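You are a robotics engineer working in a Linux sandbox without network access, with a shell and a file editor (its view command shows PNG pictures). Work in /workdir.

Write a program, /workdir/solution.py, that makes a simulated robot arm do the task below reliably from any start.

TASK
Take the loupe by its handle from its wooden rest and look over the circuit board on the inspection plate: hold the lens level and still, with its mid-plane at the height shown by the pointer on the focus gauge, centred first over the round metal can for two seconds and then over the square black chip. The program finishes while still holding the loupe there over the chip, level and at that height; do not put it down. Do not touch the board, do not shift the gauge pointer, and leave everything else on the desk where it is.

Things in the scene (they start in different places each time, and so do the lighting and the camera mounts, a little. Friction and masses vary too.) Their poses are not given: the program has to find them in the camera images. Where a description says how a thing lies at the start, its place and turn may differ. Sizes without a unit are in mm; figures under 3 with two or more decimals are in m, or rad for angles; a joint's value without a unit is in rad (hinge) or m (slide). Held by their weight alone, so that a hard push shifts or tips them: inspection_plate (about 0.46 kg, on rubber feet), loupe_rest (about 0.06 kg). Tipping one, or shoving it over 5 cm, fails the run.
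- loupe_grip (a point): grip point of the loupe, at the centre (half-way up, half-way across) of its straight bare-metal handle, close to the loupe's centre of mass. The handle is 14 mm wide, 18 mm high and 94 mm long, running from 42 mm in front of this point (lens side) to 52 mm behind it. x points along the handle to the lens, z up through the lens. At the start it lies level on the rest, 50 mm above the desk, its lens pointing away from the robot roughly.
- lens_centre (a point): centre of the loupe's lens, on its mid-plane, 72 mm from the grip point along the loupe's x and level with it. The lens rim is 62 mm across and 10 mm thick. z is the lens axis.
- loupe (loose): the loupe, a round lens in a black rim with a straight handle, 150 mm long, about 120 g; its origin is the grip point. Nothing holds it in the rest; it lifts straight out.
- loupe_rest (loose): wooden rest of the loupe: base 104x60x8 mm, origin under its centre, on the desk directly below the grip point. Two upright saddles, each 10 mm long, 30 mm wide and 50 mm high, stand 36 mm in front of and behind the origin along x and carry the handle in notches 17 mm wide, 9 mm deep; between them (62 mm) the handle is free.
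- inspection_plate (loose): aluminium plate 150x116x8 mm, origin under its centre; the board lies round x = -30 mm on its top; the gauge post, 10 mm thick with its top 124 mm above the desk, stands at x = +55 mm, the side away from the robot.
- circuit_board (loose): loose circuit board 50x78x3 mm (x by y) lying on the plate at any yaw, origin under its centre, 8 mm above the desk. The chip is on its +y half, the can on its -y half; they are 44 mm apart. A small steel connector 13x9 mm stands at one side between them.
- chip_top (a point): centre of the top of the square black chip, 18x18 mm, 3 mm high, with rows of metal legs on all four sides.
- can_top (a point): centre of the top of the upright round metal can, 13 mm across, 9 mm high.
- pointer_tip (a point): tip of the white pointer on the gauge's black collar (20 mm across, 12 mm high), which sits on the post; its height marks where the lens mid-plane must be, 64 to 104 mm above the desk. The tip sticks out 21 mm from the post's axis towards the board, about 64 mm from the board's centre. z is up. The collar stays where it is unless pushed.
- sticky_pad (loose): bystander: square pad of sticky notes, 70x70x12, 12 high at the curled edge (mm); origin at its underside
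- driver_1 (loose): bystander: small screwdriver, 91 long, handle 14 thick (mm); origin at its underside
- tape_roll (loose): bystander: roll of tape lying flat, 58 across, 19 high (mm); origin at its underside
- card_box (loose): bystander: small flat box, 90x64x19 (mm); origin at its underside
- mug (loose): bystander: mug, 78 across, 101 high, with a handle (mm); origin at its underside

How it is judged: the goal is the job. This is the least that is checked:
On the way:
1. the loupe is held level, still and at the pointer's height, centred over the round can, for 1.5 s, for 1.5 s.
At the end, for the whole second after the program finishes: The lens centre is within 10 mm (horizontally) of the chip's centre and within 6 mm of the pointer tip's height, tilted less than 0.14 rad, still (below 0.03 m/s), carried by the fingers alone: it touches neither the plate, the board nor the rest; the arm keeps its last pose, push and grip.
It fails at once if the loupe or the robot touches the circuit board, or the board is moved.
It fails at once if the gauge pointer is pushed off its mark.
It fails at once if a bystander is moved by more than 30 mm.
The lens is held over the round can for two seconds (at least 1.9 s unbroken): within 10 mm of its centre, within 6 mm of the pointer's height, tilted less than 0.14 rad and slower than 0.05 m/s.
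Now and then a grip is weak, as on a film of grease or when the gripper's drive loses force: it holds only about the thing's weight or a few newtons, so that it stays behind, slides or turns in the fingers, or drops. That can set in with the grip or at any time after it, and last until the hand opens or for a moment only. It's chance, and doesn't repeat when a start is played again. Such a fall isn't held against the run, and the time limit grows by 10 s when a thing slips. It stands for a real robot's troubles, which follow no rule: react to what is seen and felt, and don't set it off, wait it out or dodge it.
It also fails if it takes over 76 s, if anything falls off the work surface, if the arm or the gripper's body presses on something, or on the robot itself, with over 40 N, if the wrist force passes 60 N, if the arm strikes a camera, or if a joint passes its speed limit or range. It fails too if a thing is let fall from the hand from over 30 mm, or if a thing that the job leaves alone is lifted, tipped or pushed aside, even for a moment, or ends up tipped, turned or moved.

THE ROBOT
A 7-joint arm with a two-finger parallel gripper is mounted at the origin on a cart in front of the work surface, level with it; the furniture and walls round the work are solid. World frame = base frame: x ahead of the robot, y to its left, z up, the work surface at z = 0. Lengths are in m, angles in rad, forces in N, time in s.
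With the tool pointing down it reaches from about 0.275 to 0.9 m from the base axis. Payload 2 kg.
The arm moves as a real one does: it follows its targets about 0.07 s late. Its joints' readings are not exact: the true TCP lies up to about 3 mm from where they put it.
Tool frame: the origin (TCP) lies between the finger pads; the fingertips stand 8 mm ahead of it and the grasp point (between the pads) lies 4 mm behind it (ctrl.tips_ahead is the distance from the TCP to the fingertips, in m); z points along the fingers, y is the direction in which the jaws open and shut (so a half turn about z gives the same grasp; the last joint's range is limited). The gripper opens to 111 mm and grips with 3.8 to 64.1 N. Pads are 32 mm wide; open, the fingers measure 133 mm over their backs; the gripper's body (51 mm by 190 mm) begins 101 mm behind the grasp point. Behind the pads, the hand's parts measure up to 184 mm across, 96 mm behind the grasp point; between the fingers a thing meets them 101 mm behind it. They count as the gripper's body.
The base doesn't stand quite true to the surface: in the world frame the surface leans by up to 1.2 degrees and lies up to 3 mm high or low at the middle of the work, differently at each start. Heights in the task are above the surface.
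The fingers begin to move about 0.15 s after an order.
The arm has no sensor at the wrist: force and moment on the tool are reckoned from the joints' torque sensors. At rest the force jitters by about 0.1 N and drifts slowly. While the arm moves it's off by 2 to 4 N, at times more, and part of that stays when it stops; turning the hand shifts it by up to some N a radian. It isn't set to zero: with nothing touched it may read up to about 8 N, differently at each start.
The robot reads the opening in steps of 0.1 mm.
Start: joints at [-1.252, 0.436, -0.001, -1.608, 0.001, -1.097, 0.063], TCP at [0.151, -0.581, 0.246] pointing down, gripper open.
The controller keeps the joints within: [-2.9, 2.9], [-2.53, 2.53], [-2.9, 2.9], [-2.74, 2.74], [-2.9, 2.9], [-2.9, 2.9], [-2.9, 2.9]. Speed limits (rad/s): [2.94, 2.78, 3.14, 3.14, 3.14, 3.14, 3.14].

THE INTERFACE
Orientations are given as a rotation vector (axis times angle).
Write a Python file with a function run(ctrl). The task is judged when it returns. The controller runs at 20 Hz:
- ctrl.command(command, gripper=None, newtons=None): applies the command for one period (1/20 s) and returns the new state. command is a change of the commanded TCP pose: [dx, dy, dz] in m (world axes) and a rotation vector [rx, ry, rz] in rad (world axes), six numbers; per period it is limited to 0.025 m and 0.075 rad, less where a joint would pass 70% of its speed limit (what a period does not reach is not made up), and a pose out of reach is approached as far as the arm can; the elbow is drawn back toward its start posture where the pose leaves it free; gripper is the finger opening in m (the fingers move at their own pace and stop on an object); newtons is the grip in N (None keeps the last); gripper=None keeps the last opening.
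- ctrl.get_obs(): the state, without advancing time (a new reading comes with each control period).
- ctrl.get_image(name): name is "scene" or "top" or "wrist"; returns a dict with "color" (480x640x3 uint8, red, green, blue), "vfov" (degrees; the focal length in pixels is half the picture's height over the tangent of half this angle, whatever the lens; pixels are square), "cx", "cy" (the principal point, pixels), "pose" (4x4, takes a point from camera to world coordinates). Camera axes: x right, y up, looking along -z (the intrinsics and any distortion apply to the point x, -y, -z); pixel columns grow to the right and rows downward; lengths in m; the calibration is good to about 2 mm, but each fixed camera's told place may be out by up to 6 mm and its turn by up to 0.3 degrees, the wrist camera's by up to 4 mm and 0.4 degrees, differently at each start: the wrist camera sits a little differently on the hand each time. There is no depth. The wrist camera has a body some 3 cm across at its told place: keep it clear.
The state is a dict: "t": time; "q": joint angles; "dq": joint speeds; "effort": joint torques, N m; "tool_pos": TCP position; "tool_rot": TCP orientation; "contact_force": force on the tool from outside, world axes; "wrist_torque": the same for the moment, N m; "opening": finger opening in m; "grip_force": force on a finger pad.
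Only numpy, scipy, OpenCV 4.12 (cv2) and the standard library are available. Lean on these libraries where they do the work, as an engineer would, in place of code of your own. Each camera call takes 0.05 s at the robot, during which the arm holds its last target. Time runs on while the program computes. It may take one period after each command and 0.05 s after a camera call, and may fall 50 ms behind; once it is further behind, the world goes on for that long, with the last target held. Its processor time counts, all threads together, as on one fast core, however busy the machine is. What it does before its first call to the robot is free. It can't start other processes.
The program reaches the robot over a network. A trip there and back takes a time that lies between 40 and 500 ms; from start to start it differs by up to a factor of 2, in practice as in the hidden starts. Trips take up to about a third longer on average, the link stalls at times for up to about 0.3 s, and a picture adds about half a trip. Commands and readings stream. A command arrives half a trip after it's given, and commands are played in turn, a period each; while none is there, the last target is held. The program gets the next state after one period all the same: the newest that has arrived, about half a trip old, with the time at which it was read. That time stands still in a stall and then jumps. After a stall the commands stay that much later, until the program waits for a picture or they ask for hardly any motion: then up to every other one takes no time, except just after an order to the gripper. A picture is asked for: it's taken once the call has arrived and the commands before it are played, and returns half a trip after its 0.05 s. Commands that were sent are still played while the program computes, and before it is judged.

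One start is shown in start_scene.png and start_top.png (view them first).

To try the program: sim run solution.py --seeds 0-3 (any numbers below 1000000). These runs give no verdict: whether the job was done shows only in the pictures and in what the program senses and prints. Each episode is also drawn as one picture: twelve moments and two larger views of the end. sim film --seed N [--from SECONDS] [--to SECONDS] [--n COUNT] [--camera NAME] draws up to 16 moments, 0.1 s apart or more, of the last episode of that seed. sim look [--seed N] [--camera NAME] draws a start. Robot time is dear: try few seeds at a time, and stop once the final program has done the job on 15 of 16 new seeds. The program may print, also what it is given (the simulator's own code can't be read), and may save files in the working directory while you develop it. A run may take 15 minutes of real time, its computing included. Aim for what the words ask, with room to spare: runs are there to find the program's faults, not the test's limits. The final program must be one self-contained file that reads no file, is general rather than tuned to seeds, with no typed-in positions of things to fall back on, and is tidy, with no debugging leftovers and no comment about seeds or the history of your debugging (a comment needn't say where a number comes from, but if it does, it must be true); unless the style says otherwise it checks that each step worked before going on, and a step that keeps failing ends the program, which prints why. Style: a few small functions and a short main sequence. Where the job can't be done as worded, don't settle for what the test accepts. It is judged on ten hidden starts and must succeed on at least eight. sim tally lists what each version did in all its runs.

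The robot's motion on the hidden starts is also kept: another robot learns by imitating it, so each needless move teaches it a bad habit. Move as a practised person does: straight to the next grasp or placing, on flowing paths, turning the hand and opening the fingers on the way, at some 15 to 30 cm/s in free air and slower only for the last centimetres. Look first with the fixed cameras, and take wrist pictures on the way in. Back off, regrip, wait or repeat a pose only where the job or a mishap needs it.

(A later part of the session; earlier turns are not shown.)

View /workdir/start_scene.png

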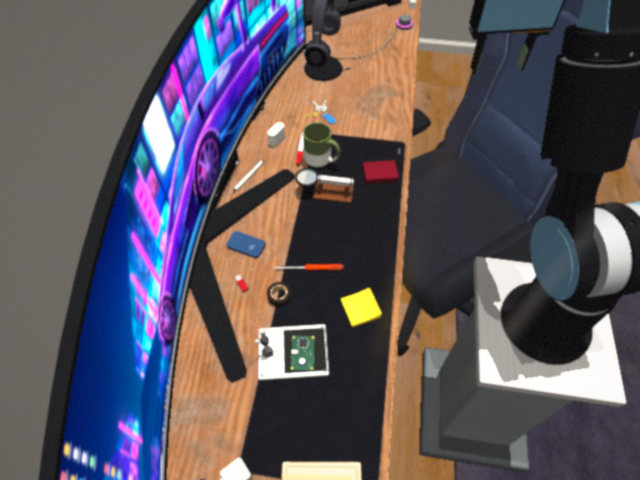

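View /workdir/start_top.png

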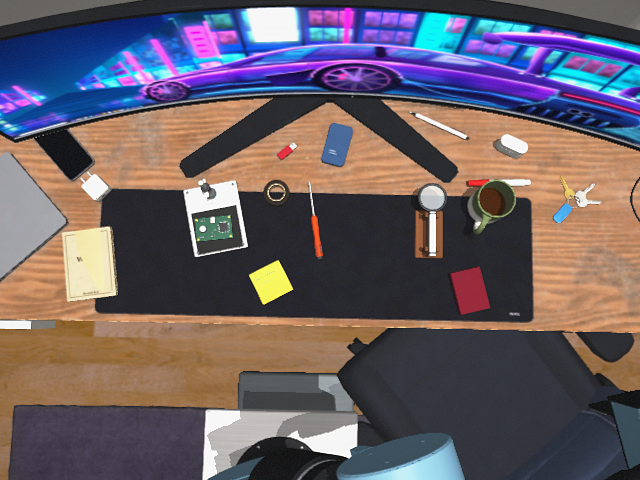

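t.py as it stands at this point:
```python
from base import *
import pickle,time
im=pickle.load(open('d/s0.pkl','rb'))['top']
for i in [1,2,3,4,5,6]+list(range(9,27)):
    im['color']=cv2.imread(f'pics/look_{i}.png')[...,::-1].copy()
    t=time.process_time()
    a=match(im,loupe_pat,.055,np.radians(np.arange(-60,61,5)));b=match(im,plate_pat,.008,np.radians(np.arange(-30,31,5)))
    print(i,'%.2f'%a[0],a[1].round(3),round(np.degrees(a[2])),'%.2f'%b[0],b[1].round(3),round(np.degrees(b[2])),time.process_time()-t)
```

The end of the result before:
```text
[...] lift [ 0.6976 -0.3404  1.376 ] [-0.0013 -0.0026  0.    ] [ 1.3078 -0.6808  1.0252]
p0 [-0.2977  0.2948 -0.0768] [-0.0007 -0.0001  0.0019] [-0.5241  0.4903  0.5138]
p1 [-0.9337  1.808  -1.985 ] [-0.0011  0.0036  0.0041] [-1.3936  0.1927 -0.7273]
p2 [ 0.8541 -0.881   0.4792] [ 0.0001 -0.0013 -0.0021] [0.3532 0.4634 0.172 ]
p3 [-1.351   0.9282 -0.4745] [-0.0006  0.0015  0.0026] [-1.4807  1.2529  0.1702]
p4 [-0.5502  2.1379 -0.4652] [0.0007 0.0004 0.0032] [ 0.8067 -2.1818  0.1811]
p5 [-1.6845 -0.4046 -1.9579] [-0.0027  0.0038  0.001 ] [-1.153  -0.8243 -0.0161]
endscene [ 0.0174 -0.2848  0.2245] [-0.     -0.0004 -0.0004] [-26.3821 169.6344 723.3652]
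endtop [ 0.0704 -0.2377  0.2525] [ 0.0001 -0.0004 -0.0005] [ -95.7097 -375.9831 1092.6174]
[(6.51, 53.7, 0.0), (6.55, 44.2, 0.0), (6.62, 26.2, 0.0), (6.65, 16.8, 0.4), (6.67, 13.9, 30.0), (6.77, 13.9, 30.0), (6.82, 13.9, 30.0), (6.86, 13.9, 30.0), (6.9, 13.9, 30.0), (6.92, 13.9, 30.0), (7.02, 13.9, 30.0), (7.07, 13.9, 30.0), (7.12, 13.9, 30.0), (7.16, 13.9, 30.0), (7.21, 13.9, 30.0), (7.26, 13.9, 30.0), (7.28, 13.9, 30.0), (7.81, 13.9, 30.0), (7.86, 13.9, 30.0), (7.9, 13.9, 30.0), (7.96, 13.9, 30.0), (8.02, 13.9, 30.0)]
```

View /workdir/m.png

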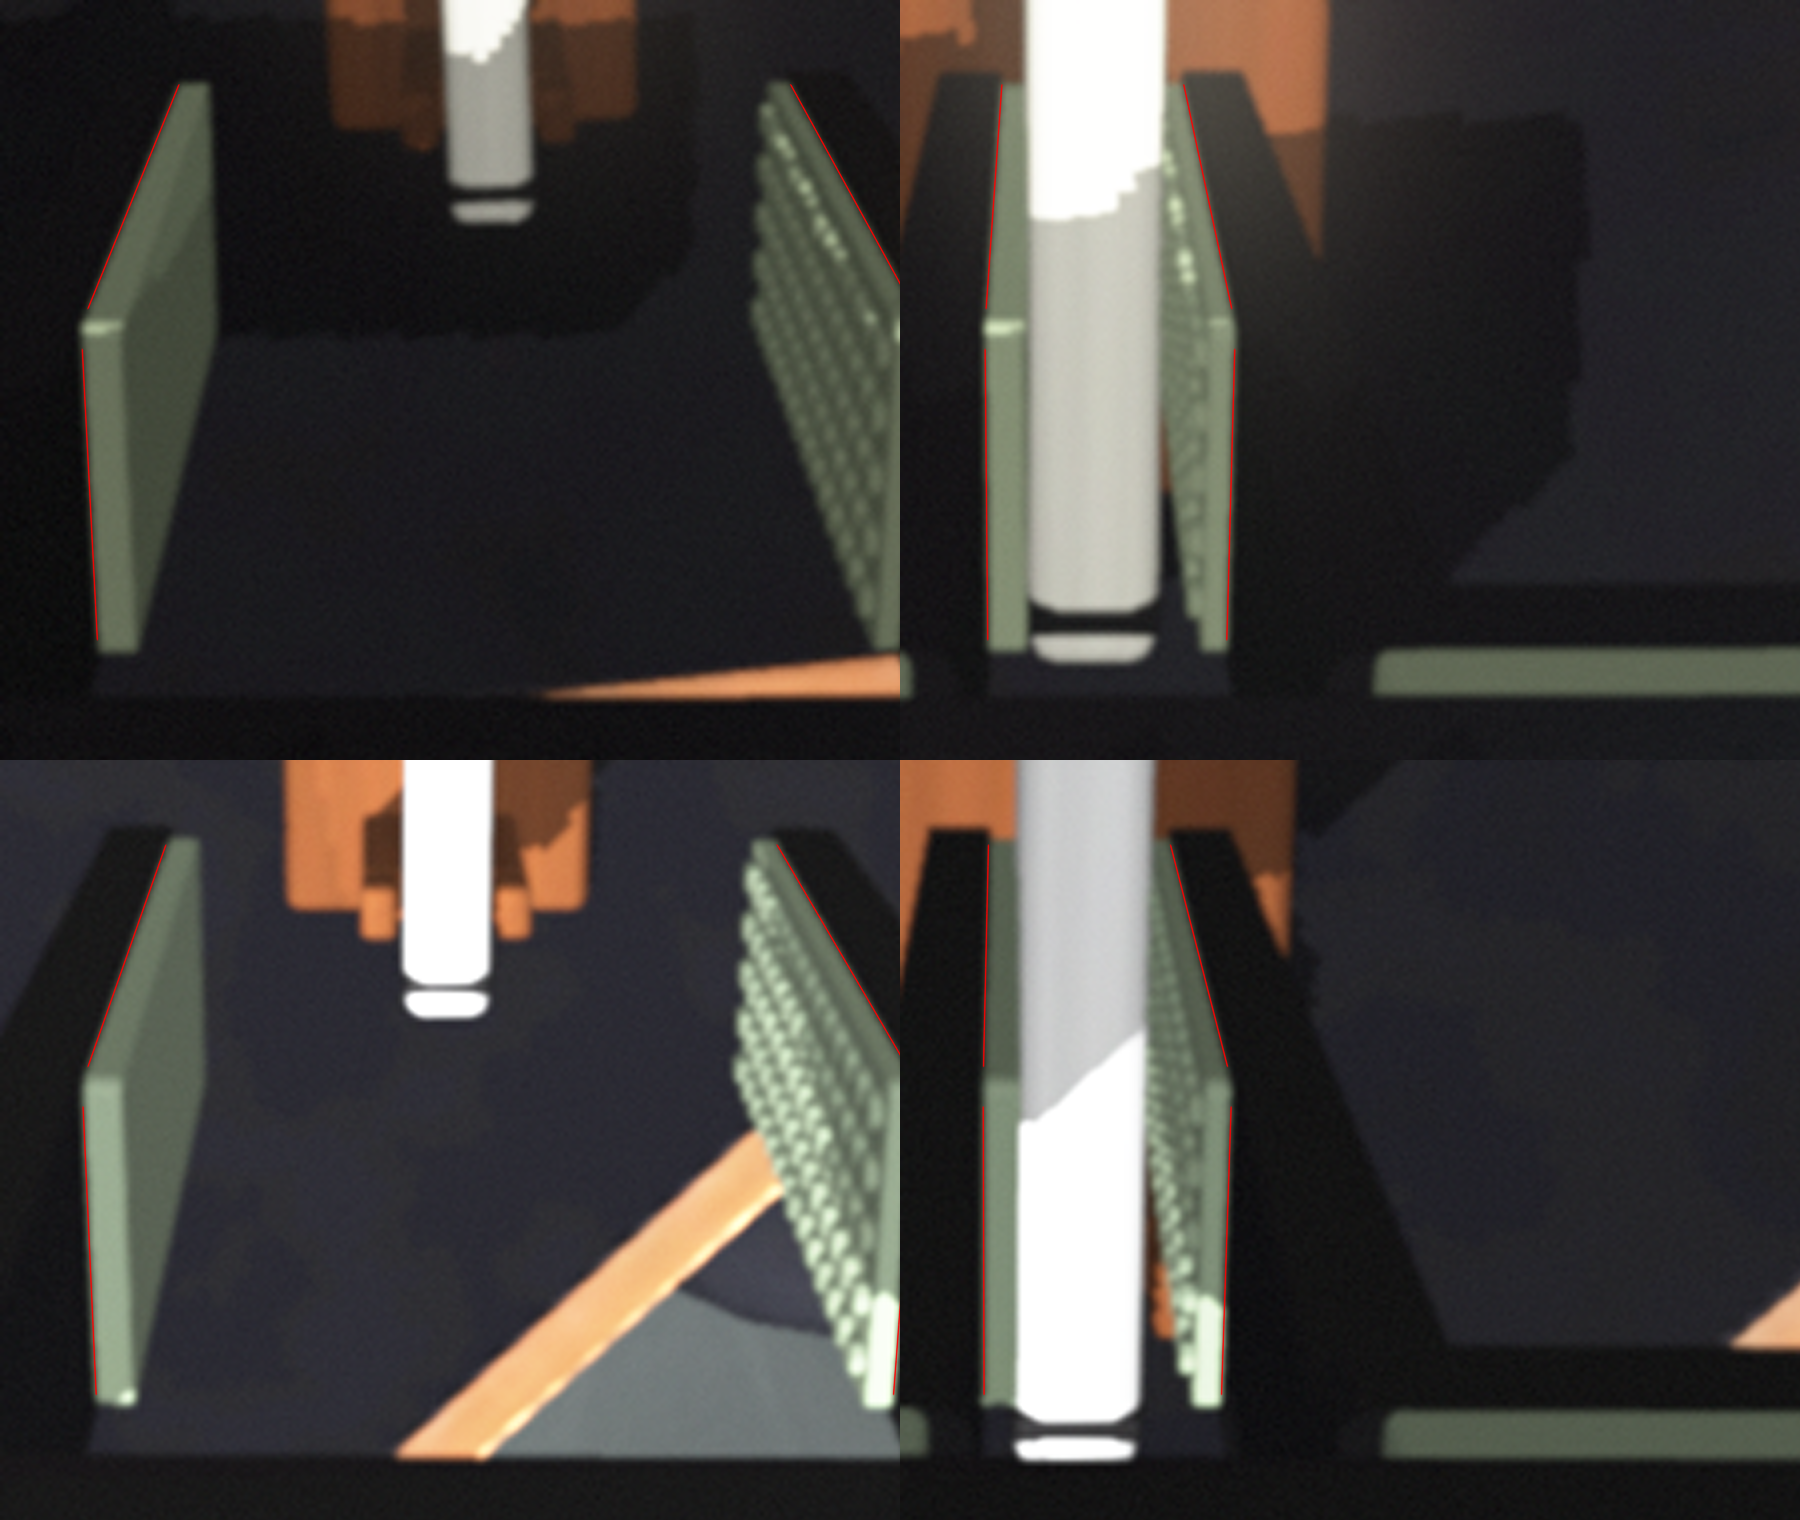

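```bash
cd /workdir; cat > solution.py <<'E'
"""Take the loupe from its rest and hold it over the can, then over the chip.

Things are found roughly by template matching in a plan view and then measured by fitting
their outlines to the edges in a wrist picture. Poses are 4x4 matrices; units are m, rad, s, N.
"""
import cv2
import numpy as np
from numpy.linalg import inv, norm
from scipy.ndimage import convolve1d, gaussian_filter1d, map_coordinates
from scipy.optimize import least_squares
from scipy.spatial.transform import Rotation

PERIOD = 0.05
FAST, STEADY, SLOW, TURN_RATE = 0.28, 0.16, 0.07, 1.0
JAWS_OPEN, GRIP_FORCE = 0.045, 35.0
HANDLE_WIDTH, HANDLE_HEIGHT = 0.014, 0.018
GRIP_DEPTH = 0.006              # the handle's centre lies this far behind the TCP
REST_HEIGHT = 0.050
HOVER = 0.09                    # height over the loupe of the picture before the grasp
LENS = np.array([0.072, 0, 0])  # in the loupe's frame
POST_X = 0.055                  # in the plate's frame
CAN_TIME, CHIP_TIME = 2.3, 0.5
ATTEMPTS = 4


class Failure(Exception):
    """The job cannot go on."""


class Mishap(Exception):
    """The loupe was missed, has slipped or is lost: it has to be gripped afresh."""


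# ---------------------------------------------------------------- geometry

def pose(xyz=(0, 0, 0), rotvec=(0, 0, 0)):
    matrix = np.eye(4)
    matrix[:3, :3], matrix[:3, 3] = Rotation.from_rotvec(rotvec).as_matrix(), xyz
    return matrix


def apply(frame, points):
    return np.asarray(points) @ frame[:3, :3].T + frame[:3, 3]


def raised(frame, height):
    return pose((0, 0, height)) @ frame


def difference(start, end):
    """Shift and rotation vector, in world axes, that take one pose to another."""
    turn = Rotation.from_matrix(end[:3, :3] @ start[:3, :3].T).as_rotvec()
    return np.r_[end[:3, 3] - start[:3, 3], turn]


def project(image, points):
    x, y, z = np.moveaxis(apply(inv(image["pose"]), points), -1, 0)
    focal = image["color"].shape[0] / 2 / np.tan(np.radians(image["vfov"]) / 2)
    return np.stack([image["cx"] - focal * x / z, image["cy"] + focal * y / z], -1)


def polyline(corners, pieces):
    """Short segments along the corners. Outlines run with their brighter side on the left."""
    points = np.linspace(corners[:-1], corners[1:], pieces + 1, axis=1)
    return np.stack([points[:, :-1], points[:, 1:]], 2).reshape(-1, 2, 3)


def arc(centre, radius, start, end, pieces):
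    angle = np.linspace(start, end, pieces + 1)
    return polyline(centre + radius * np.c_[np.cos(angle), np.sin(angle), 0 * angle], 1)


# ---------------------------------------------------------------- picture tools

def whiteness(image):
    return image["color"].min(2).astype(np.float32)


def match(image, plane, pattern, size, yaws, reach, step):
    """Best (score, pose) of a flat pattern of half-size `size` within `reach` of a plane's origin."""
    half = round(size / step)
    nx, ny = np.round(np.broadcast_to(reach, 2) / step).astype(int)
    x, y = np.mgrid[-nx - half:nx + half + 1, -ny - half:ny + half + 1] * step
    pixels = project(image, apply(plane, np.stack([x, y, 0 * x], -1))).astype(np.float32)
    plan = cv2.remap(whiteness(image), pixels, None, cv2.INTER_LINEAR)
    x, y = np.mgrid[-half:half + 1, -half:half + 1] * step
    found = []
    for yaw in yaws:
        cos, sin = np.cos(yaw), np.sin(yaw)
        shade, mask = np.float32(pattern(x * cos + y * sin, y * cos - x * sin))
        scores = cv2.matchTemplate(plan, shade, cv2.TM_CCOEFF_NORMED, mask=mask)
        scores[~(abs(scores) <= 1)] = 0
        _, score, _, (col, row) = cv2.minMaxLoc(scores)
        found.append((score, plane @ pose(((row - nx) * step, (col - ny) * step, 0), (0, 0, yaw))))
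    return max(found, key=lambda item: item[0])


def find_edges(gray, segments, reach):
    """For each segment (in pixels): the strongest edge across it, its normal, and whether it is real."""
    along = segments[:, 1] - segments[:, 0]
    normal = np.c_[along[:, 1], -along[:, 0]] / norm(along, axis=1)[:, None]
    offsets = np.arange(-reach - 2, reach + 2.1, 0.25)
    samples = segments.mean(1)[:, None] + offsets[:, None] * normal[:, None]
    profile = map_coordinates(gray, [samples[..., 1], samples[..., 0]], order=1, cval=np.nan)
    slope = 4 * np.nan_to_num(gaussian_filter1d(profile, 2.5, axis=1, order=1))[:, 8:-8]
    offsets, peak = offsets[8:-8], slope.max(1, keepdims=True)
    at_peak = offsets[slope.argmax(1), None]
    weight = np.maximum(slope - peak / 2, 0) * (abs(offsets - at_peak) < 2) + 1e-9
    points = segments.mean(1) + (weight @ offsets / weight.sum(1))[:, None] * normal
    return points, normal, (peak[:, 0] > 6) & (abs(at_peak[:, 0]) < reach)


def fit_outline(image, guess, outline, spread, reaches, extra=()):
    """Fit outline(*extra), placed near `guess`, to the picture's edges.

    `spread` is the expected error of the six pose values and the extras, `reaches` the search
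    width in pixels of each round. Returns the pose, the extras and which segments lie on an edge.
    """
    gray, spread = whiteness(image), np.array(spread)
    values = start = np.r_[np.zeros(6), extra]

    def drawn(v):
        return project(image, apply(guess @ pose(v[:3], v[3:6]), outline(*v[6:])))

    def misses(v):
        return ((drawn(v).mean(1) - points) * normal).sum(1)

    for reach in reaches:
        points, normal, seen = find_edges(gray, drawn(values), reach)
        values = least_squares(lambda v: np.r_[misses(v)[seen], 0.3 * (v - start) / spread], values,
                               x_scale=spread, loss="cauchy", f_scale=reach / 5, max_nfev=8).x
    return guess @ pose(values[:3], values[3:6]), values[6:], seen & (abs(misses(values)) < 1)


# ---------------------------------------------------------------- what things look like

def loupe_pattern(x, y):
    radius, handle = np.hypot(x - LENS[0], y), (x > -0.052) & (x < 0.040)
    return (0.6 * (radius < 0.026) + (handle & (abs(y) < HANDLE_WIDTH / 2)),
            (radius < 0.032) | (handle & (abs(y) < 0.016)))


def plate_pattern(x, y):
    dark_pad = (abs(x + 0.026) < 0.046) & (abs(y) < 0.050)
    return ((abs(x) < 0.075) & (abs(y) < 0.058) & ~dark_pad,
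            (abs(x) < 0.083) & (abs(y) < 0.066) & (np.hypot(x + 0.030, y) > 0.030))


def can_pattern(x, y):
    return np.hypot(x, y) < 0.0065, np.hypot(x, y) < 0.010


def chip_pattern(x, y):
    far, near = np.maximum(abs(x), abs(y)), np.minimum(abs(x), abs(y))
    return (abs(far - 0.0112) < 0.0017) & (near < 0.009), far < 0.015


def board_pattern(x, y):
    board = (abs(x) < 0.025) & (abs(y) < 0.039)
    connector = (abs(x + 0.018) < 0.0065) & (abs(y) < 0.0045)
    return (0.15 * board + connector + can_pattern(x, y + 0.022)[0] + 0.4 * chip_pattern(x, y - 0.022)[0],
            (abs(x) < 0.027) & (abs(y) < 0.041))


def pads_outline(opening):
    """Where the two finger pads meet the black fingers, in the tool's frame."""
    y = opening / 2 + 0.0028
    side = np.array([[0.012, y, 0.004], [0.012, y, -0.0535], [-0.016, y, -0.0535]])
    return np.r_[polyline(side[::-1], 10), polyline(side * [1, -1, 1], 10)]


LENS_OUTLINE = arc(LENS, 0.0257, 0, 2 * np.pi, 36)
LOUPE_OUTLINE = np.r_[LENS_OUTLINE,
                      polyline([(-0.040, -0.0069, 0.006), (0.030, -0.0069, 0.006)], 12),
                      polyline([(0.030, 0.0069, 0.006), (-0.040, 0.0069, 0.006)], 12),
                      polyline([(-0.0465, 0.004, 0.009), (-0.0465, -0.004, 0.009)], 6)]


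def plate_outline(side):
    """The dark pad, and the plate's rim except on the camera's side, where its flank shows."""
    pad = [(-0.072, -0.05), (-0.072, 0.05), (0.020, 0.05), (0.020, -0.05), (-0.072, -0.05)]
    rim = [(-0.075, 0.058), (-0.075, -0.058), (0.075, -0.058), (0.075, 0.058)]
    return np.concatenate([polyline(np.c_[corners, np.full(len(corners), 0.008)], 18)
                           for corners in (pad, side * np.array(rim))])


def gauge_outline(bearing, height):
    """Near edge of the post's top, then the collar's silhouette, as seen from a bearing."""
    arcs = [(-0.0047, 1.57, 0.6), (-0.0047, -0.6, -1.57), (0.0047, 2.3, 1.57), (0.0047, -1.57, -2.3)]
    collar = [arc((POST_X, 0, height + z), 0.0096, bearing + a, bearing + b, 6) for z, a, b in arcs]
    return np.concatenate([arc((POST_X, 0, 0.124), 0.005, bearing - 1.2, bearing + 1.2, 12)] + collar)


# ---------------------------------------------------------------- finding things

def search_desk(image, pattern, height, max_yaw):
    """Best (score, pose) of a pattern anywhere in the work area."""
    yaws = np.radians(np.arange(-max_yaw, max_yaw + 1, 7.5))
    return match(image, pose((0.5, 0, height)), pattern, 0.108, yaws, (0.18, 0.42), 0.004)


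def survey(image):
    """Rough poses of the loupe and the plate from the top camera."""
    loupe_score, loupe = search_desk(image, loupe_pattern, REST_HEIGHT, 67.5)
    plate_score, plate = search_desk(image, plate_pattern, 0.008, 37.5)
    if min(loupe_score, plate_score) < 0.55:
        raise Failure("the top camera does not show the loupe and the plate")
    return loupe, raised(plate, -0.008)


def fit_loupe(image, guess, spread, reaches):
    """The loupe's pose, or None if its outline is not there."""
    loupe, _, on_edge = fit_outline(image, guess, lambda: LOUPE_OUTLINE, spread, reaches)
    lens, handle = np.split(on_edge, [len(LENS_OUTLINE)])
    return loupe if lens.mean() > 0.7 and handle.mean() > 0.4 else None


def measure_loupe(image, guess, tilt):
    """The pose of a loupe lying within some centimetres of `guess` and about `tilt` of its slope."""
    _, rough = match(image, guess, loupe_pattern, 0.108, np.radians(np.arange(-12, 13, 3)), 0.03, 0.002)
    return fit_loupe(image, rough, [0.01, 0.01, 0.02, tilt, tilt, 0.1], (12, 8, 4, 2))


def measure_gauge(image, guess, side):
    """The plate's pose and the pointer's height above the desk; the pointer is level with the collar's middle."""
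    _, rough = match(image, raised(guess, 0.008), plate_pattern, 0.108,
                     np.radians(np.arange(-8, 9, 2)), 0.024, 0.002)
    spread, rim = [0.01, 0.01, 0.01, 0.015, 0.015, 0.1], plate_outline(side)
    plate, _, _ = fit_outline(image, raised(rough, -0.008), lambda: rim, spread, (8, 4, 2))
    x, y, _ = apply(inv(plate), image["pose"][:3, 3])
    bearing, gray = np.arctan2(y, x - POST_X), whiteness(image)

    def collar_support(height):
        segments = project(image, apply(plate, gauge_outline(bearing, height)[12:]))
        points, _, seen = find_edges(gray, segments, 3)
        return (seen * np.exp(-norm(points - segments.mean(1), axis=1) ** 2 / 2)).sum()

    height = max(np.arange(0.058, 0.111, 0.001), key=collar_support)
    plate, (height,), on_edge = fit_outline(image, plate, lambda h: np.r_[rim, gauge_outline(bearing, h)],
                                            spread + [0.01], (4, 2, 2), [height])
    if on_edge[:len(rim)].mean() < 0.5 or on_edge[len(rim):].mean() < 0.5 or not 0.060 < height < 0.108:
        return None
    return plate, height


def measure_board(image, plate):
    """The can's and the chip's places (x, y) in the plate's frame."""
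    _, board = match(image, plate @ pose((-0.030, 0, 0.015)), board_pattern, 0.05,
                     np.radians(np.arange(0, 360, 6)), 0.012, 0.0015)
    yaws = np.radians([-4, 0, 4])
    can_score, can = match(image, board @ pose((0, -0.022, 0.005)), can_pattern, 0.011, [0], 0.006, 0.0005)
    chip_score, chip = match(image, board @ pose((0, 0.022, -0.003)), chip_pattern, 0.022, yaws, 0.006, 0.0005)
    can, chip = apply(inv(plate), [can[:3, 3], chip[:3, 3]])[:, :2]
    if can_score < 0.6 or chip_score < 0.4 or abs(norm(can - chip) - 0.044) > 0.003:
        return None
    return {"can": can, "chip": chip}


# ---------------------------------------------------------------- the arm

class Arm:
    """Smooth moves, the jaws and the wrist camera. `held` is the loupe's pose in the tool's frame."""

    def __init__(self, ctrl):
        self.ctrl, self.held, self.last_step = ctrl, None, np.zeros(6)
        image, self.obs = ctrl.get_image("wrist"), ctrl.get_obs()
        self.target = pose(self.obs["tool_pos"], self.obs["tool_rot"])
        # The finger pads in the picture show how the camera really sits on the hand.
        tool, _, on_edge = fit_outline(image, self.target, lambda: pads_outline(self.obs["opening"]),
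                                       [0.003] * 3 + [0.002] * 3, (18, 10, 4, 2))
        self.mount = inv(tool if on_edge.mean() > 0.7 else self.target) @ image["pose"]
        self.told_to_tool = inv(image["pose"]) @ self.target

    def look(self):
        """A wrist picture with the corrected camera pose, and the tool's pose at that moment."""
        image = self.ctrl.get_image("wrist")
        self.obs, tool = self.ctrl.get_obs(), image["pose"] @ self.told_to_tool
        return dict(image, pose=tool @ self.mount), tool

    def step(self, change=np.zeros(6), **jaws):
        self.obs, self.last_step = self.ctrl.command(change, **jaws), change
        self.target = pose(self.target[:3, 3] + change[:3], change[3:]) @ pose(
            rotvec=Rotation.from_matrix(self.target[:3, :3]).as_rotvec())

    def has_handle(self):
        return self.obs["opening"] > HANDLE_WIDTH - 0.003

    def grips_firmly(self):
        return abs(self.obs["opening"] - HANDLE_WIDTH) < 0.002 and self.obs["grip_force"] > GRIP_FORCE / 2

    def move(self, *legs, **jaws):
        """Pass through the legs, each (tool pose, speed), with rounded corners and soft ends."""
        start = self.target
        knots = np.array([np.zeros(6)] + [difference(start, goal) for goal, _ in legs])
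        spans = [max(norm(change[:3]) / speed, norm(change[3:]) / TURN_RATE, PERIOD)
                 for change, (_, speed) in zip(np.diff(knots, axis=0), legs)]
        times, window = np.r_[0, np.cumsum(spans)], np.hanning(13)[1:-1]
        ticks = np.arange(-4 * PERIOD, times[-1] + 6 * PERIOD, PERIOD)
        path = np.stack([np.interp(ticks, times, column) for column in knots.T], 1)
        for point in convolve1d(path, window / window.sum(), axis=0, mode="nearest"):
            goal = pose(start[:3, 3], point[3:]) @ pose(-start[:3, 3]) @ start
            self.step(difference(self.target, pose(point[:3]) @ goal), **jaws)
            if self.held is not None and not self.has_handle():
                for change in np.linspace(self.last_step, 0, 7)[1:]:
                    self.step(change)
                raise Mishap("the loupe has left the fingers")

    def jaws(self, opening, done):
        """Order an opening and wait, at most 1.5 s, until done() is true."""
        for _ in range(30):
            self.step(gripper=opening, newtons=GRIP_FORCE)
            if done():
                return True
        return False

    def release(self):
        self.held = None
        self.jaws(JAWS_OPEN, lambda: self.obs["opening"] > JAWS_OPEN - 0.01)


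# ---------------------------------------------------------------- the job

def grasp_pose(loupe):
    """Tool pose on the grip point, camera over the lens, fingertips clear of the desk."""
    clear_of_desk = loupe[2, 3] > 0.025
    return loupe @ pose((0, 0, -GRIP_DEPTH if clear_of_desk else 0.002), (np.pi, 0, 0))


def pick(arm, guess, tilt):
    """Look at the loupe on the way in and grip it. Returns the pose it was taken from."""
    hover = raised(grasp_pose(guess), HOVER)
    arm.move((hover, FAST), gripper=JAWS_OPEN)
    loupe = measure_loupe(arm.look()[0], guess, tilt)
    if loupe is None:
        raise Mishap("the wrist camera does not show the loupe where it was expected")
    grasp = grasp_pose(loupe)
    arm.move((raised(grasp, 0.025), STEADY), (grasp, SLOW))
    if not arm.jaws(0, arm.grips_firmly):
        raise Mishap("the jaws have no firm grip on the handle")
    image, tool = arm.look()
    loupe = fit_loupe(image, loupe, [0.005, 0.005, 0.005, 0.005, 0.02, 0.05], (12, 6, 2))
    if loupe is None:
        raise Mishap("the loupe does not lie in the jaws as it should")
    arm.held = inv(tool) @ loupe
    return loupe


def track_loupe(arm):
    """Take a wrist picture and update arm.held. Returns the picture and the loupe's pose."""
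    image, tool = arm.look()
    guess, spread = tool @ arm.held, [0.02, 0.002, 0.02, 0.005, 0.2, 0.01]
    loupe = fit_loupe(image, guess, spread, (4, 2))
    if loupe is None:
        _, rough = match(image, guess, loupe_pattern, 0.108, [0], (0.04, 0.002), 0.002)
        loupe = fit_loupe(image, rough, spread, (16, 12, 8, 4, 2))
    if loupe is None or not arm.has_handle():
        raise Mishap("the loupe is no longer seen in the fingers")
    arm.held = inv(tool) @ loupe
    return image, loupe


def check_grip(arm, gripped):
    """As track_loupe, but the grip must be firm and the loupe still as it was gripped."""
    image, loupe = track_loupe(arm)
    slide = norm(apply(arm.held, LENS) - apply(gripped, LENS))
    if slide > 0.004 or norm(difference(gripped, arm.held)[3:]) > 0.07 or not arm.grips_firmly():
        raise Mishap(f"the grip is weak (the lens has moved {1000 * slide:.0f} mm in the fingers)")
    return image, loupe


def lens_at(arm, plate, point):
    """Tool pose that puts the lens level at a point of the plate's frame, handle towards the robot."""
    return plate @ pose(point - LENS) @ inv(arm.held)


def side_view(arm, plate):
    """Tool pose beside the plate, on the hand's side of it, from which gauge and board show; and that side."""
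    side = np.copysign(1, apply(inv(plate), arm.target[:3, 3])[1])
    return lens_at(arm, plate, np.array([0.035, 0.125 * side - 0.008, 0.175])), side


def read_plate(arm, gripped, guess, side):
    """The plate's pose, and in its frame the lens's place over each part."""
    for _ in range(3):
        image, _ = check_grip(arm, gripped)
        gauge = measure_gauge(image, guess, side)
        parts = gauge and measure_board(image, gauge[0])
        if parts:
            return gauge[0], {name: np.r_[place, gauge[1]] for name, place in parts.items()}
        arm.move((pose((0.008, -0.008 * side, 0.01)) @ arm.target, SLOW))
    raise Failure("the wrist camera cannot read the gauge and the board")


def hold(arm, gripped, plate, spot, duration):
    """Watch the lens until it has stayed on the spot for `duration`, setting it right if it is off."""
    rim = plate_outline(1)[:72]
    for _ in range(4):
        since = None
        while True:
            image, loupe = check_grip(arm, gripped)
            seen, _, on_edge = fit_outline(image, plate, lambda: rim, [0.003] * 3 + [0.002] * 3, (6, 2))
            seen = seen if on_edge.mean() > 0.4 else plate
            error = difference(pose(spot), inv(seen) @ loupe @ pose(LENS))
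            if norm(error[:2]) > 0.005 or abs(error[2]) > 0.003 or norm(error[3:5]) > 0.07:
                break
            since = since or arm.obs["t"]
            if arm.obs["t"] - since >= duration:
                return
        arm.move((lens_at(arm, seen, spot), SLOW))
    raise Failure("the lens does not stay on its spot")


def inspect(arm, plate, to_do):
    """Lift the loupe, read the plate on the way in, and hold the lens over each part left in to_do."""
    gripped = arm.held
    view, side = side_view(arm, plate)
    arm.move((raised(arm.target, 0.065), STEADY), (view, FAST))
    plate, spots = read_plate(arm, gripped, plate, side)
    entry = [(lens_at(arm, plate, spots[to_do[0][0]] + [-0.012, 0.025 * side, 0.02]), STEADY)]
    while to_do:
        name, duration = to_do[0]
        arm.move(*entry, (lens_at(arm, plate, spots[name]), SLOW))
        hold(arm, gripped, plate, spots[name], duration)
        print(f"held the lens over the {name}, {1000 * spots[name][2]:.1f} mm above the desk")
        entry = []
        to_do.pop(0)


def put_back(arm, place):
    """Lay a slipping loupe back where it was taken from."""
    above = raised(place, 0.035)
    here = arm.target[:3, 3]
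    halfway = pose(np.r_[(above[:2, 3] - here[:2]) / 2, max(0.11 - here[2], 0)]) @ arm.target
    arm.move((halfway, STEADY), (above @ inv(arm.held), STEADY))
    track_loupe(arm)
    arm.move((raised(place, 0.015) @ inv(arm.held), SLOW), (raised(place, 0.001) @ inv(arm.held), SLOW / 2))


def find_again(arm):
    """Rough pose of a loupe that is not in the hand, at any yaw, on the rest or on the desk."""
    return None


def run(ctrl):
    try:
        loupe, plate = survey(ctrl.get_image("top"))
        arm, tilt = Arm(ctrl), 0.01
        to_do = [("can", CAN_TIME), ("chip", CHIP_TIME)]
        for _ in range(ATTEMPTS):
            try:
                loupe = pick(arm, loupe, tilt)
                inspect(arm, plate, to_do)
                return
            except Mishap as mishap:
                print("mishap:", mishap)
                raise Failure("x")
        raise Failure(f"no lasting grip on the loupe in {ATTEMPTS} attempts")
    except Failure as failure:
        print("stopped:", failure)
E
for s in $(seq 30 41); do sim look --seed $s --camera wrist >/dev/null;  done
cat > t.py <<'E'
from solution import *
import pickle,time
np.set_printoptions(precision=4,suppress=True,linewidth=160)
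S=pickle.load(open('d/s0.pkl','rb'));im=S['top'];w=S['wrist'];o=S['obs']
for i in [1,2,3,4,5,6]+list(range(9,27)):
    im['color']=cv2.imread(f'pics/look_{i}.png')[...,::-1].copy()
    t=time.process_time()
    a=search_desk(im,loupe_pattern,.05,67.5);b=search_desk(im,plate_pattern,.008,37.5)
    print(i,'%.2f'%a[0],difference(np.eye(4),a[1])[[0,1,5]],'%.2f'%b[0],difference(np.eye(4),b[1])[[0,1,5]],round(time.process_time()-t,2))
T=pose(o['tool_pos'],o['tool_rot'])
for i in [7]+list(range(27,39)):
    w['color']=cv2.imread(f'pics/look_{i}.png')[...,::-1].copy();t=time.process_time()
    tool,_,ok=fit_outline(w,T,lambda:pads_outline(.1111),[.003]*3+[.002]*3,(18,10,4,2))
    print(i,difference(np.eye(4),inv(T)@tool),ok.mean(),round(time.process_time()-t,3))
for f in ['d/e2.pkl','d/e3.pkl']:
    A={d['tag']:d for d in pickle.load(open(f,'rb'))[0]}
    l,p=survey(A['top'])
    for k in ['h17','h11','atgrip']:
        t=time.process_time();L=measure_loupe(A[k],l,.01);print(k,difference(np.eye(4),L),round(time.process_time()-t,3))
    for k in ['closed','lift','p0','p4','p5']:
        o=A[k]['obs'];T=pose(o['tool_pos'],o['tool_rot'])
        if k=='closed': L=fit_loupe(A[k],L,[0.005, 0.005, 0.005, 0.005, 0.02, 0.05], (12, 6, 2));H=inv(A[k]['pose'])@L
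        t=time.process_time();L=fit_loupe(A[k],A[k]['pose']@H,[0.02, 0.002, 0.02, 0.005, 0.2, 0.01],(4,2));print(k,difference(np.eye(4),L),round(time.process_time()-t,3))
    for k in ['p0','p1','p2']:
        t=time.process_time();P,h=measure_gauge(A[k],p,np.sign(l[1,3]-p[1,3]));t1=time.process_time();print(k,difference(np.eye(4),P),h,measure_board(A[k],P),t1-t,time.process_time()-t1)
E
OMP_NUM_THREADS=1 python3 t.py
```

```text
1 0.78 [ 0.528   0.148  -0.1309] 0.81 [ 0.544 -0.136  0.   ] 0.24
2 0.92 [ 0.456  -0.28   -0.7854] 0.74 [ 0.536   0.2    -0.2618] 0.23
3 0.80 [0.428 0.22  0.   ] 0.74 [ 0.488  -0.2    -0.2618] 0.23
4 0.83 [ 0.528  -0.18   -0.3927] 0.75 [ 0.508   0.184  -0.1309] 0.23
5 0.81 [0.436 0.052 0.   ] 0.78 [ 0.54   -0.16   -0.2618] 0.24
6 0.90 [ 0.428   0.104  -0.5236] 0.76 [ 0.532  -0.224   0.1309] 0.24
9 0.80 [0.54  0.244 0.   ] 0.77 [ 0.548  -0.132   0.1309] 0.24
10 0.87 [ 0.536  -0.144   0.2618] 0.74 [ 0.516   0.228  -0.2618] 0.23
11 0.84 [0.476  0.264  0.5236] 0.79 [ 0.544  -0.228   0.2618] 0.24
12 0.75 [ 0.552  -0.196  -0.2618] 0.76 [0.528  0.168  0.2618] 0.23
13 0.81 [ 0.444  -0.208  -0.1309] 0.87 [ 0.448   0.128  -0.2618] 0.22
14 0.89 [ 0.484   0.084  -0.2618] 0.79 [ 0.508  -0.14   -0.2618] 0.22
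15 0.85 [ 0.512   0.276  -0.1309] 0.83 [ 0.564  -0.164  -0.2618] 0.25
16 0.84 [0.444  0.108  0.5236] 0.88 [ 0.528  -0.208   0.1309] 0.24
17 0.80 [ 0.52   -0.068  -0.6545] 0.82 [ 0.532   0.144  -0.1309] 0.23
18 0.76 [0.44   0.168  0.1309] 0.73 [ 0.532  -0.204   0.2618] 0.22
19 0.83 [ 0.56   -0.232  -0.1309] 0.77 [0.484 0.2   0.   ] 0.22
20 0.83 [ 0.552   0.176  -0.3927] 0.82 [ 0.52 -0.18  0.  ] 0.21
21 0.75 [ 0.516   0.1    -0.5236] 0.82 [ 0.516 -0.144  0.   ] 0.19
22 0.83 [ 0.456   0.232  -0.1309] 0.81 [ 0.516  -0.18    0.2618] 0.18
23 0.83 [ 0.52   -0.168  -0.3927] 0.78 [ 0.528   0.24   -0.2618] 0.19
24 0.80 [0.516  0.16   0.1309] 0.78 [ 0.496  -0.224   0.1309] 0.18
25 0.80 [ 0.452  -0.16   -0.6545] 0.77 [ 0.556   0.232  -0.2618] 0.17
26 0.82 [0.48   0.252  0.1309] 0.82 [ 0.528  -0.216  -0.2618] 0.17
7 [ 0.0007 -0.0029 -0.0008  0.0005  0.0001 -0.0016] 1.0 0.032
27 [ 0.0004 -0.0003  0.0013  0.0032  0.0054 -0.0017] 1.0 0.034
28 [ 0.0042  0.0029 -0.0007 -0.0028  0.0004  0.004 ] 1.0 0.037
29 [ 0.0026 -0.0008 -0.0019  0.0008  0.0007  0.0053] 1.0 0.028
30 [ 0.006  -0.0002  0.0003  0.0015  0.0021  0.0035] 1.0 0.03
31 [-0.0001 -0.0016 -0.0007 -0.0023  0.0012 -0.0009] 1.0 0.033
32 [-0.0002  0.0005  0.0025  0.002  -0.0001 -0.003 ] 1.0 0.03
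33 [ 0.0031  0.0013  0.0017  0.0002  0.007  -0.0008] 1.0 0.035
34 [ 0.0015 -0.0011  0.0023 -0.0009  0.0037  0.0004] 1.0 0.031
35 [ 0.0003  0.0005 -0.0014 -0.0001  0.0001  0.0028] 1.0 0.031
36 [ 0.0036  0.0015 -0.0004  0.0005 -0.0004 -0.0013] 1.0 0.03
37 [ 0.0015 -0.003   0.0028  0.0025 -0.0011 -0.002 ] 1.0 0.032
38 [ 0.0041 -0.0001 -0.0033 -0.0014 -0.0033  0.0007] 1.0 0.033
h17 [ 0.5288  0.1446  0.0498 -0.0022 -0.073  -0.0609] 0.064
h11 [ 0.5291  0.1443  0.0502 -0.0027 -0.0542 -0.0616] 0.064
atgrip [ 0.5293  0.1439  0.0502 -0.0013 -0.0357 -0.0617] 0.065
closed [ 0.5299  0.1475  0.05   -0.0035 -0.0366 -0.1   ] 0.014
lift [ 0.5307  0.1478  0.1534 -0.0013 -0.0366 -0.1004] 0.015
p0 [ 0.5047  0.0074  0.1711 -0.0037 -0.0316 -0.0596] 0.017
p4 [ 0.4496 -0.1255  0.1511 -0.0024 -0.0294 -0.0489] 0.014
p5 [ 0.4367 -0.1278  0.117  -0.0021 -0.0277 -0.0464] 0.016
p0 [ 0.5492 -0.1392 -0.0017  0.0072  0.0268 -0.0397] 0.08088128845653167 {'can': array([-0.0353, -0.0172]), 'chip': array([-0.0286,  0.0264])} 0.154631878 0.1445094290000002
p1 [ 0.5489 -0.139  -0.0014  0.0111  0.0263 -0.0397] 0.08069714432213725 {'can': array([-0.0353, -0.0172]), 'chip': array([-0.0286,  0.0264])} 0.1463199719999997 0.1503709139999998
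p2 [ 0.5487 -0.1393 -0.0013  0.0083  0.0245 -0.04  ] 0.08023335915614827 {'can': array([-0.0348, -0.0173]), 'chip': array([-0.0286,  0.0264])} 0.15324172799999936 0.1536042179999999
h17 [ 0.4662 -0.2781  0.0591  0.0216  0.0554 -0.7904] 0.07
h11 [ 0.466  -0.2783  0.0556  0.0239  0.0404 -0.7919] 0.067
atgrip [ 0.466  -0.2784  0.0522  0.0109  0.0275 -0.793 ] 0.066
closed [ 0.4674 -0.2769  0.0516  0.0081  0.0193 -0.7894] 0.02
lift [ 0.4685 -0.2772  0.1541  0.0082  0.0147 -0.7895] 0.021
p0 [ 0.4676  0.0969  0.1731  0.0067  0.0247 -0.2687] 0.018
p4 [ 0.4568  0.2424  0.1527  0.0068  0.0258 -0.2674] 0.018
p5 [ 0.4452  0.2463  0.1176  0.0009  0.0305 -0.2681] 0.019
p0 [ 0.549   0.2178  0.0019  0.0062  0.0119 -0.2549] 0.09163296727121273 {'can': array([-0.0246,  0.0208]), 'chip': array([-0.0333, -0.0228])} 0.14515279699999972 0.14807214400000035
Traceback (most recent call last):
  File "/workdir/t.py", line 25, in <module>
    t=time.process_time();P,h=measure_gauge(A[k],p,np.sign(l[1,3]-p[1,3]));t1=time.process_time();print(k,difference(np.eye(4),P),h,measure_board(A[k],P),t1-t,time.process_time()-t1)
                          ^^^
TypeError: cannot unpack non-iterable NoneType object
```

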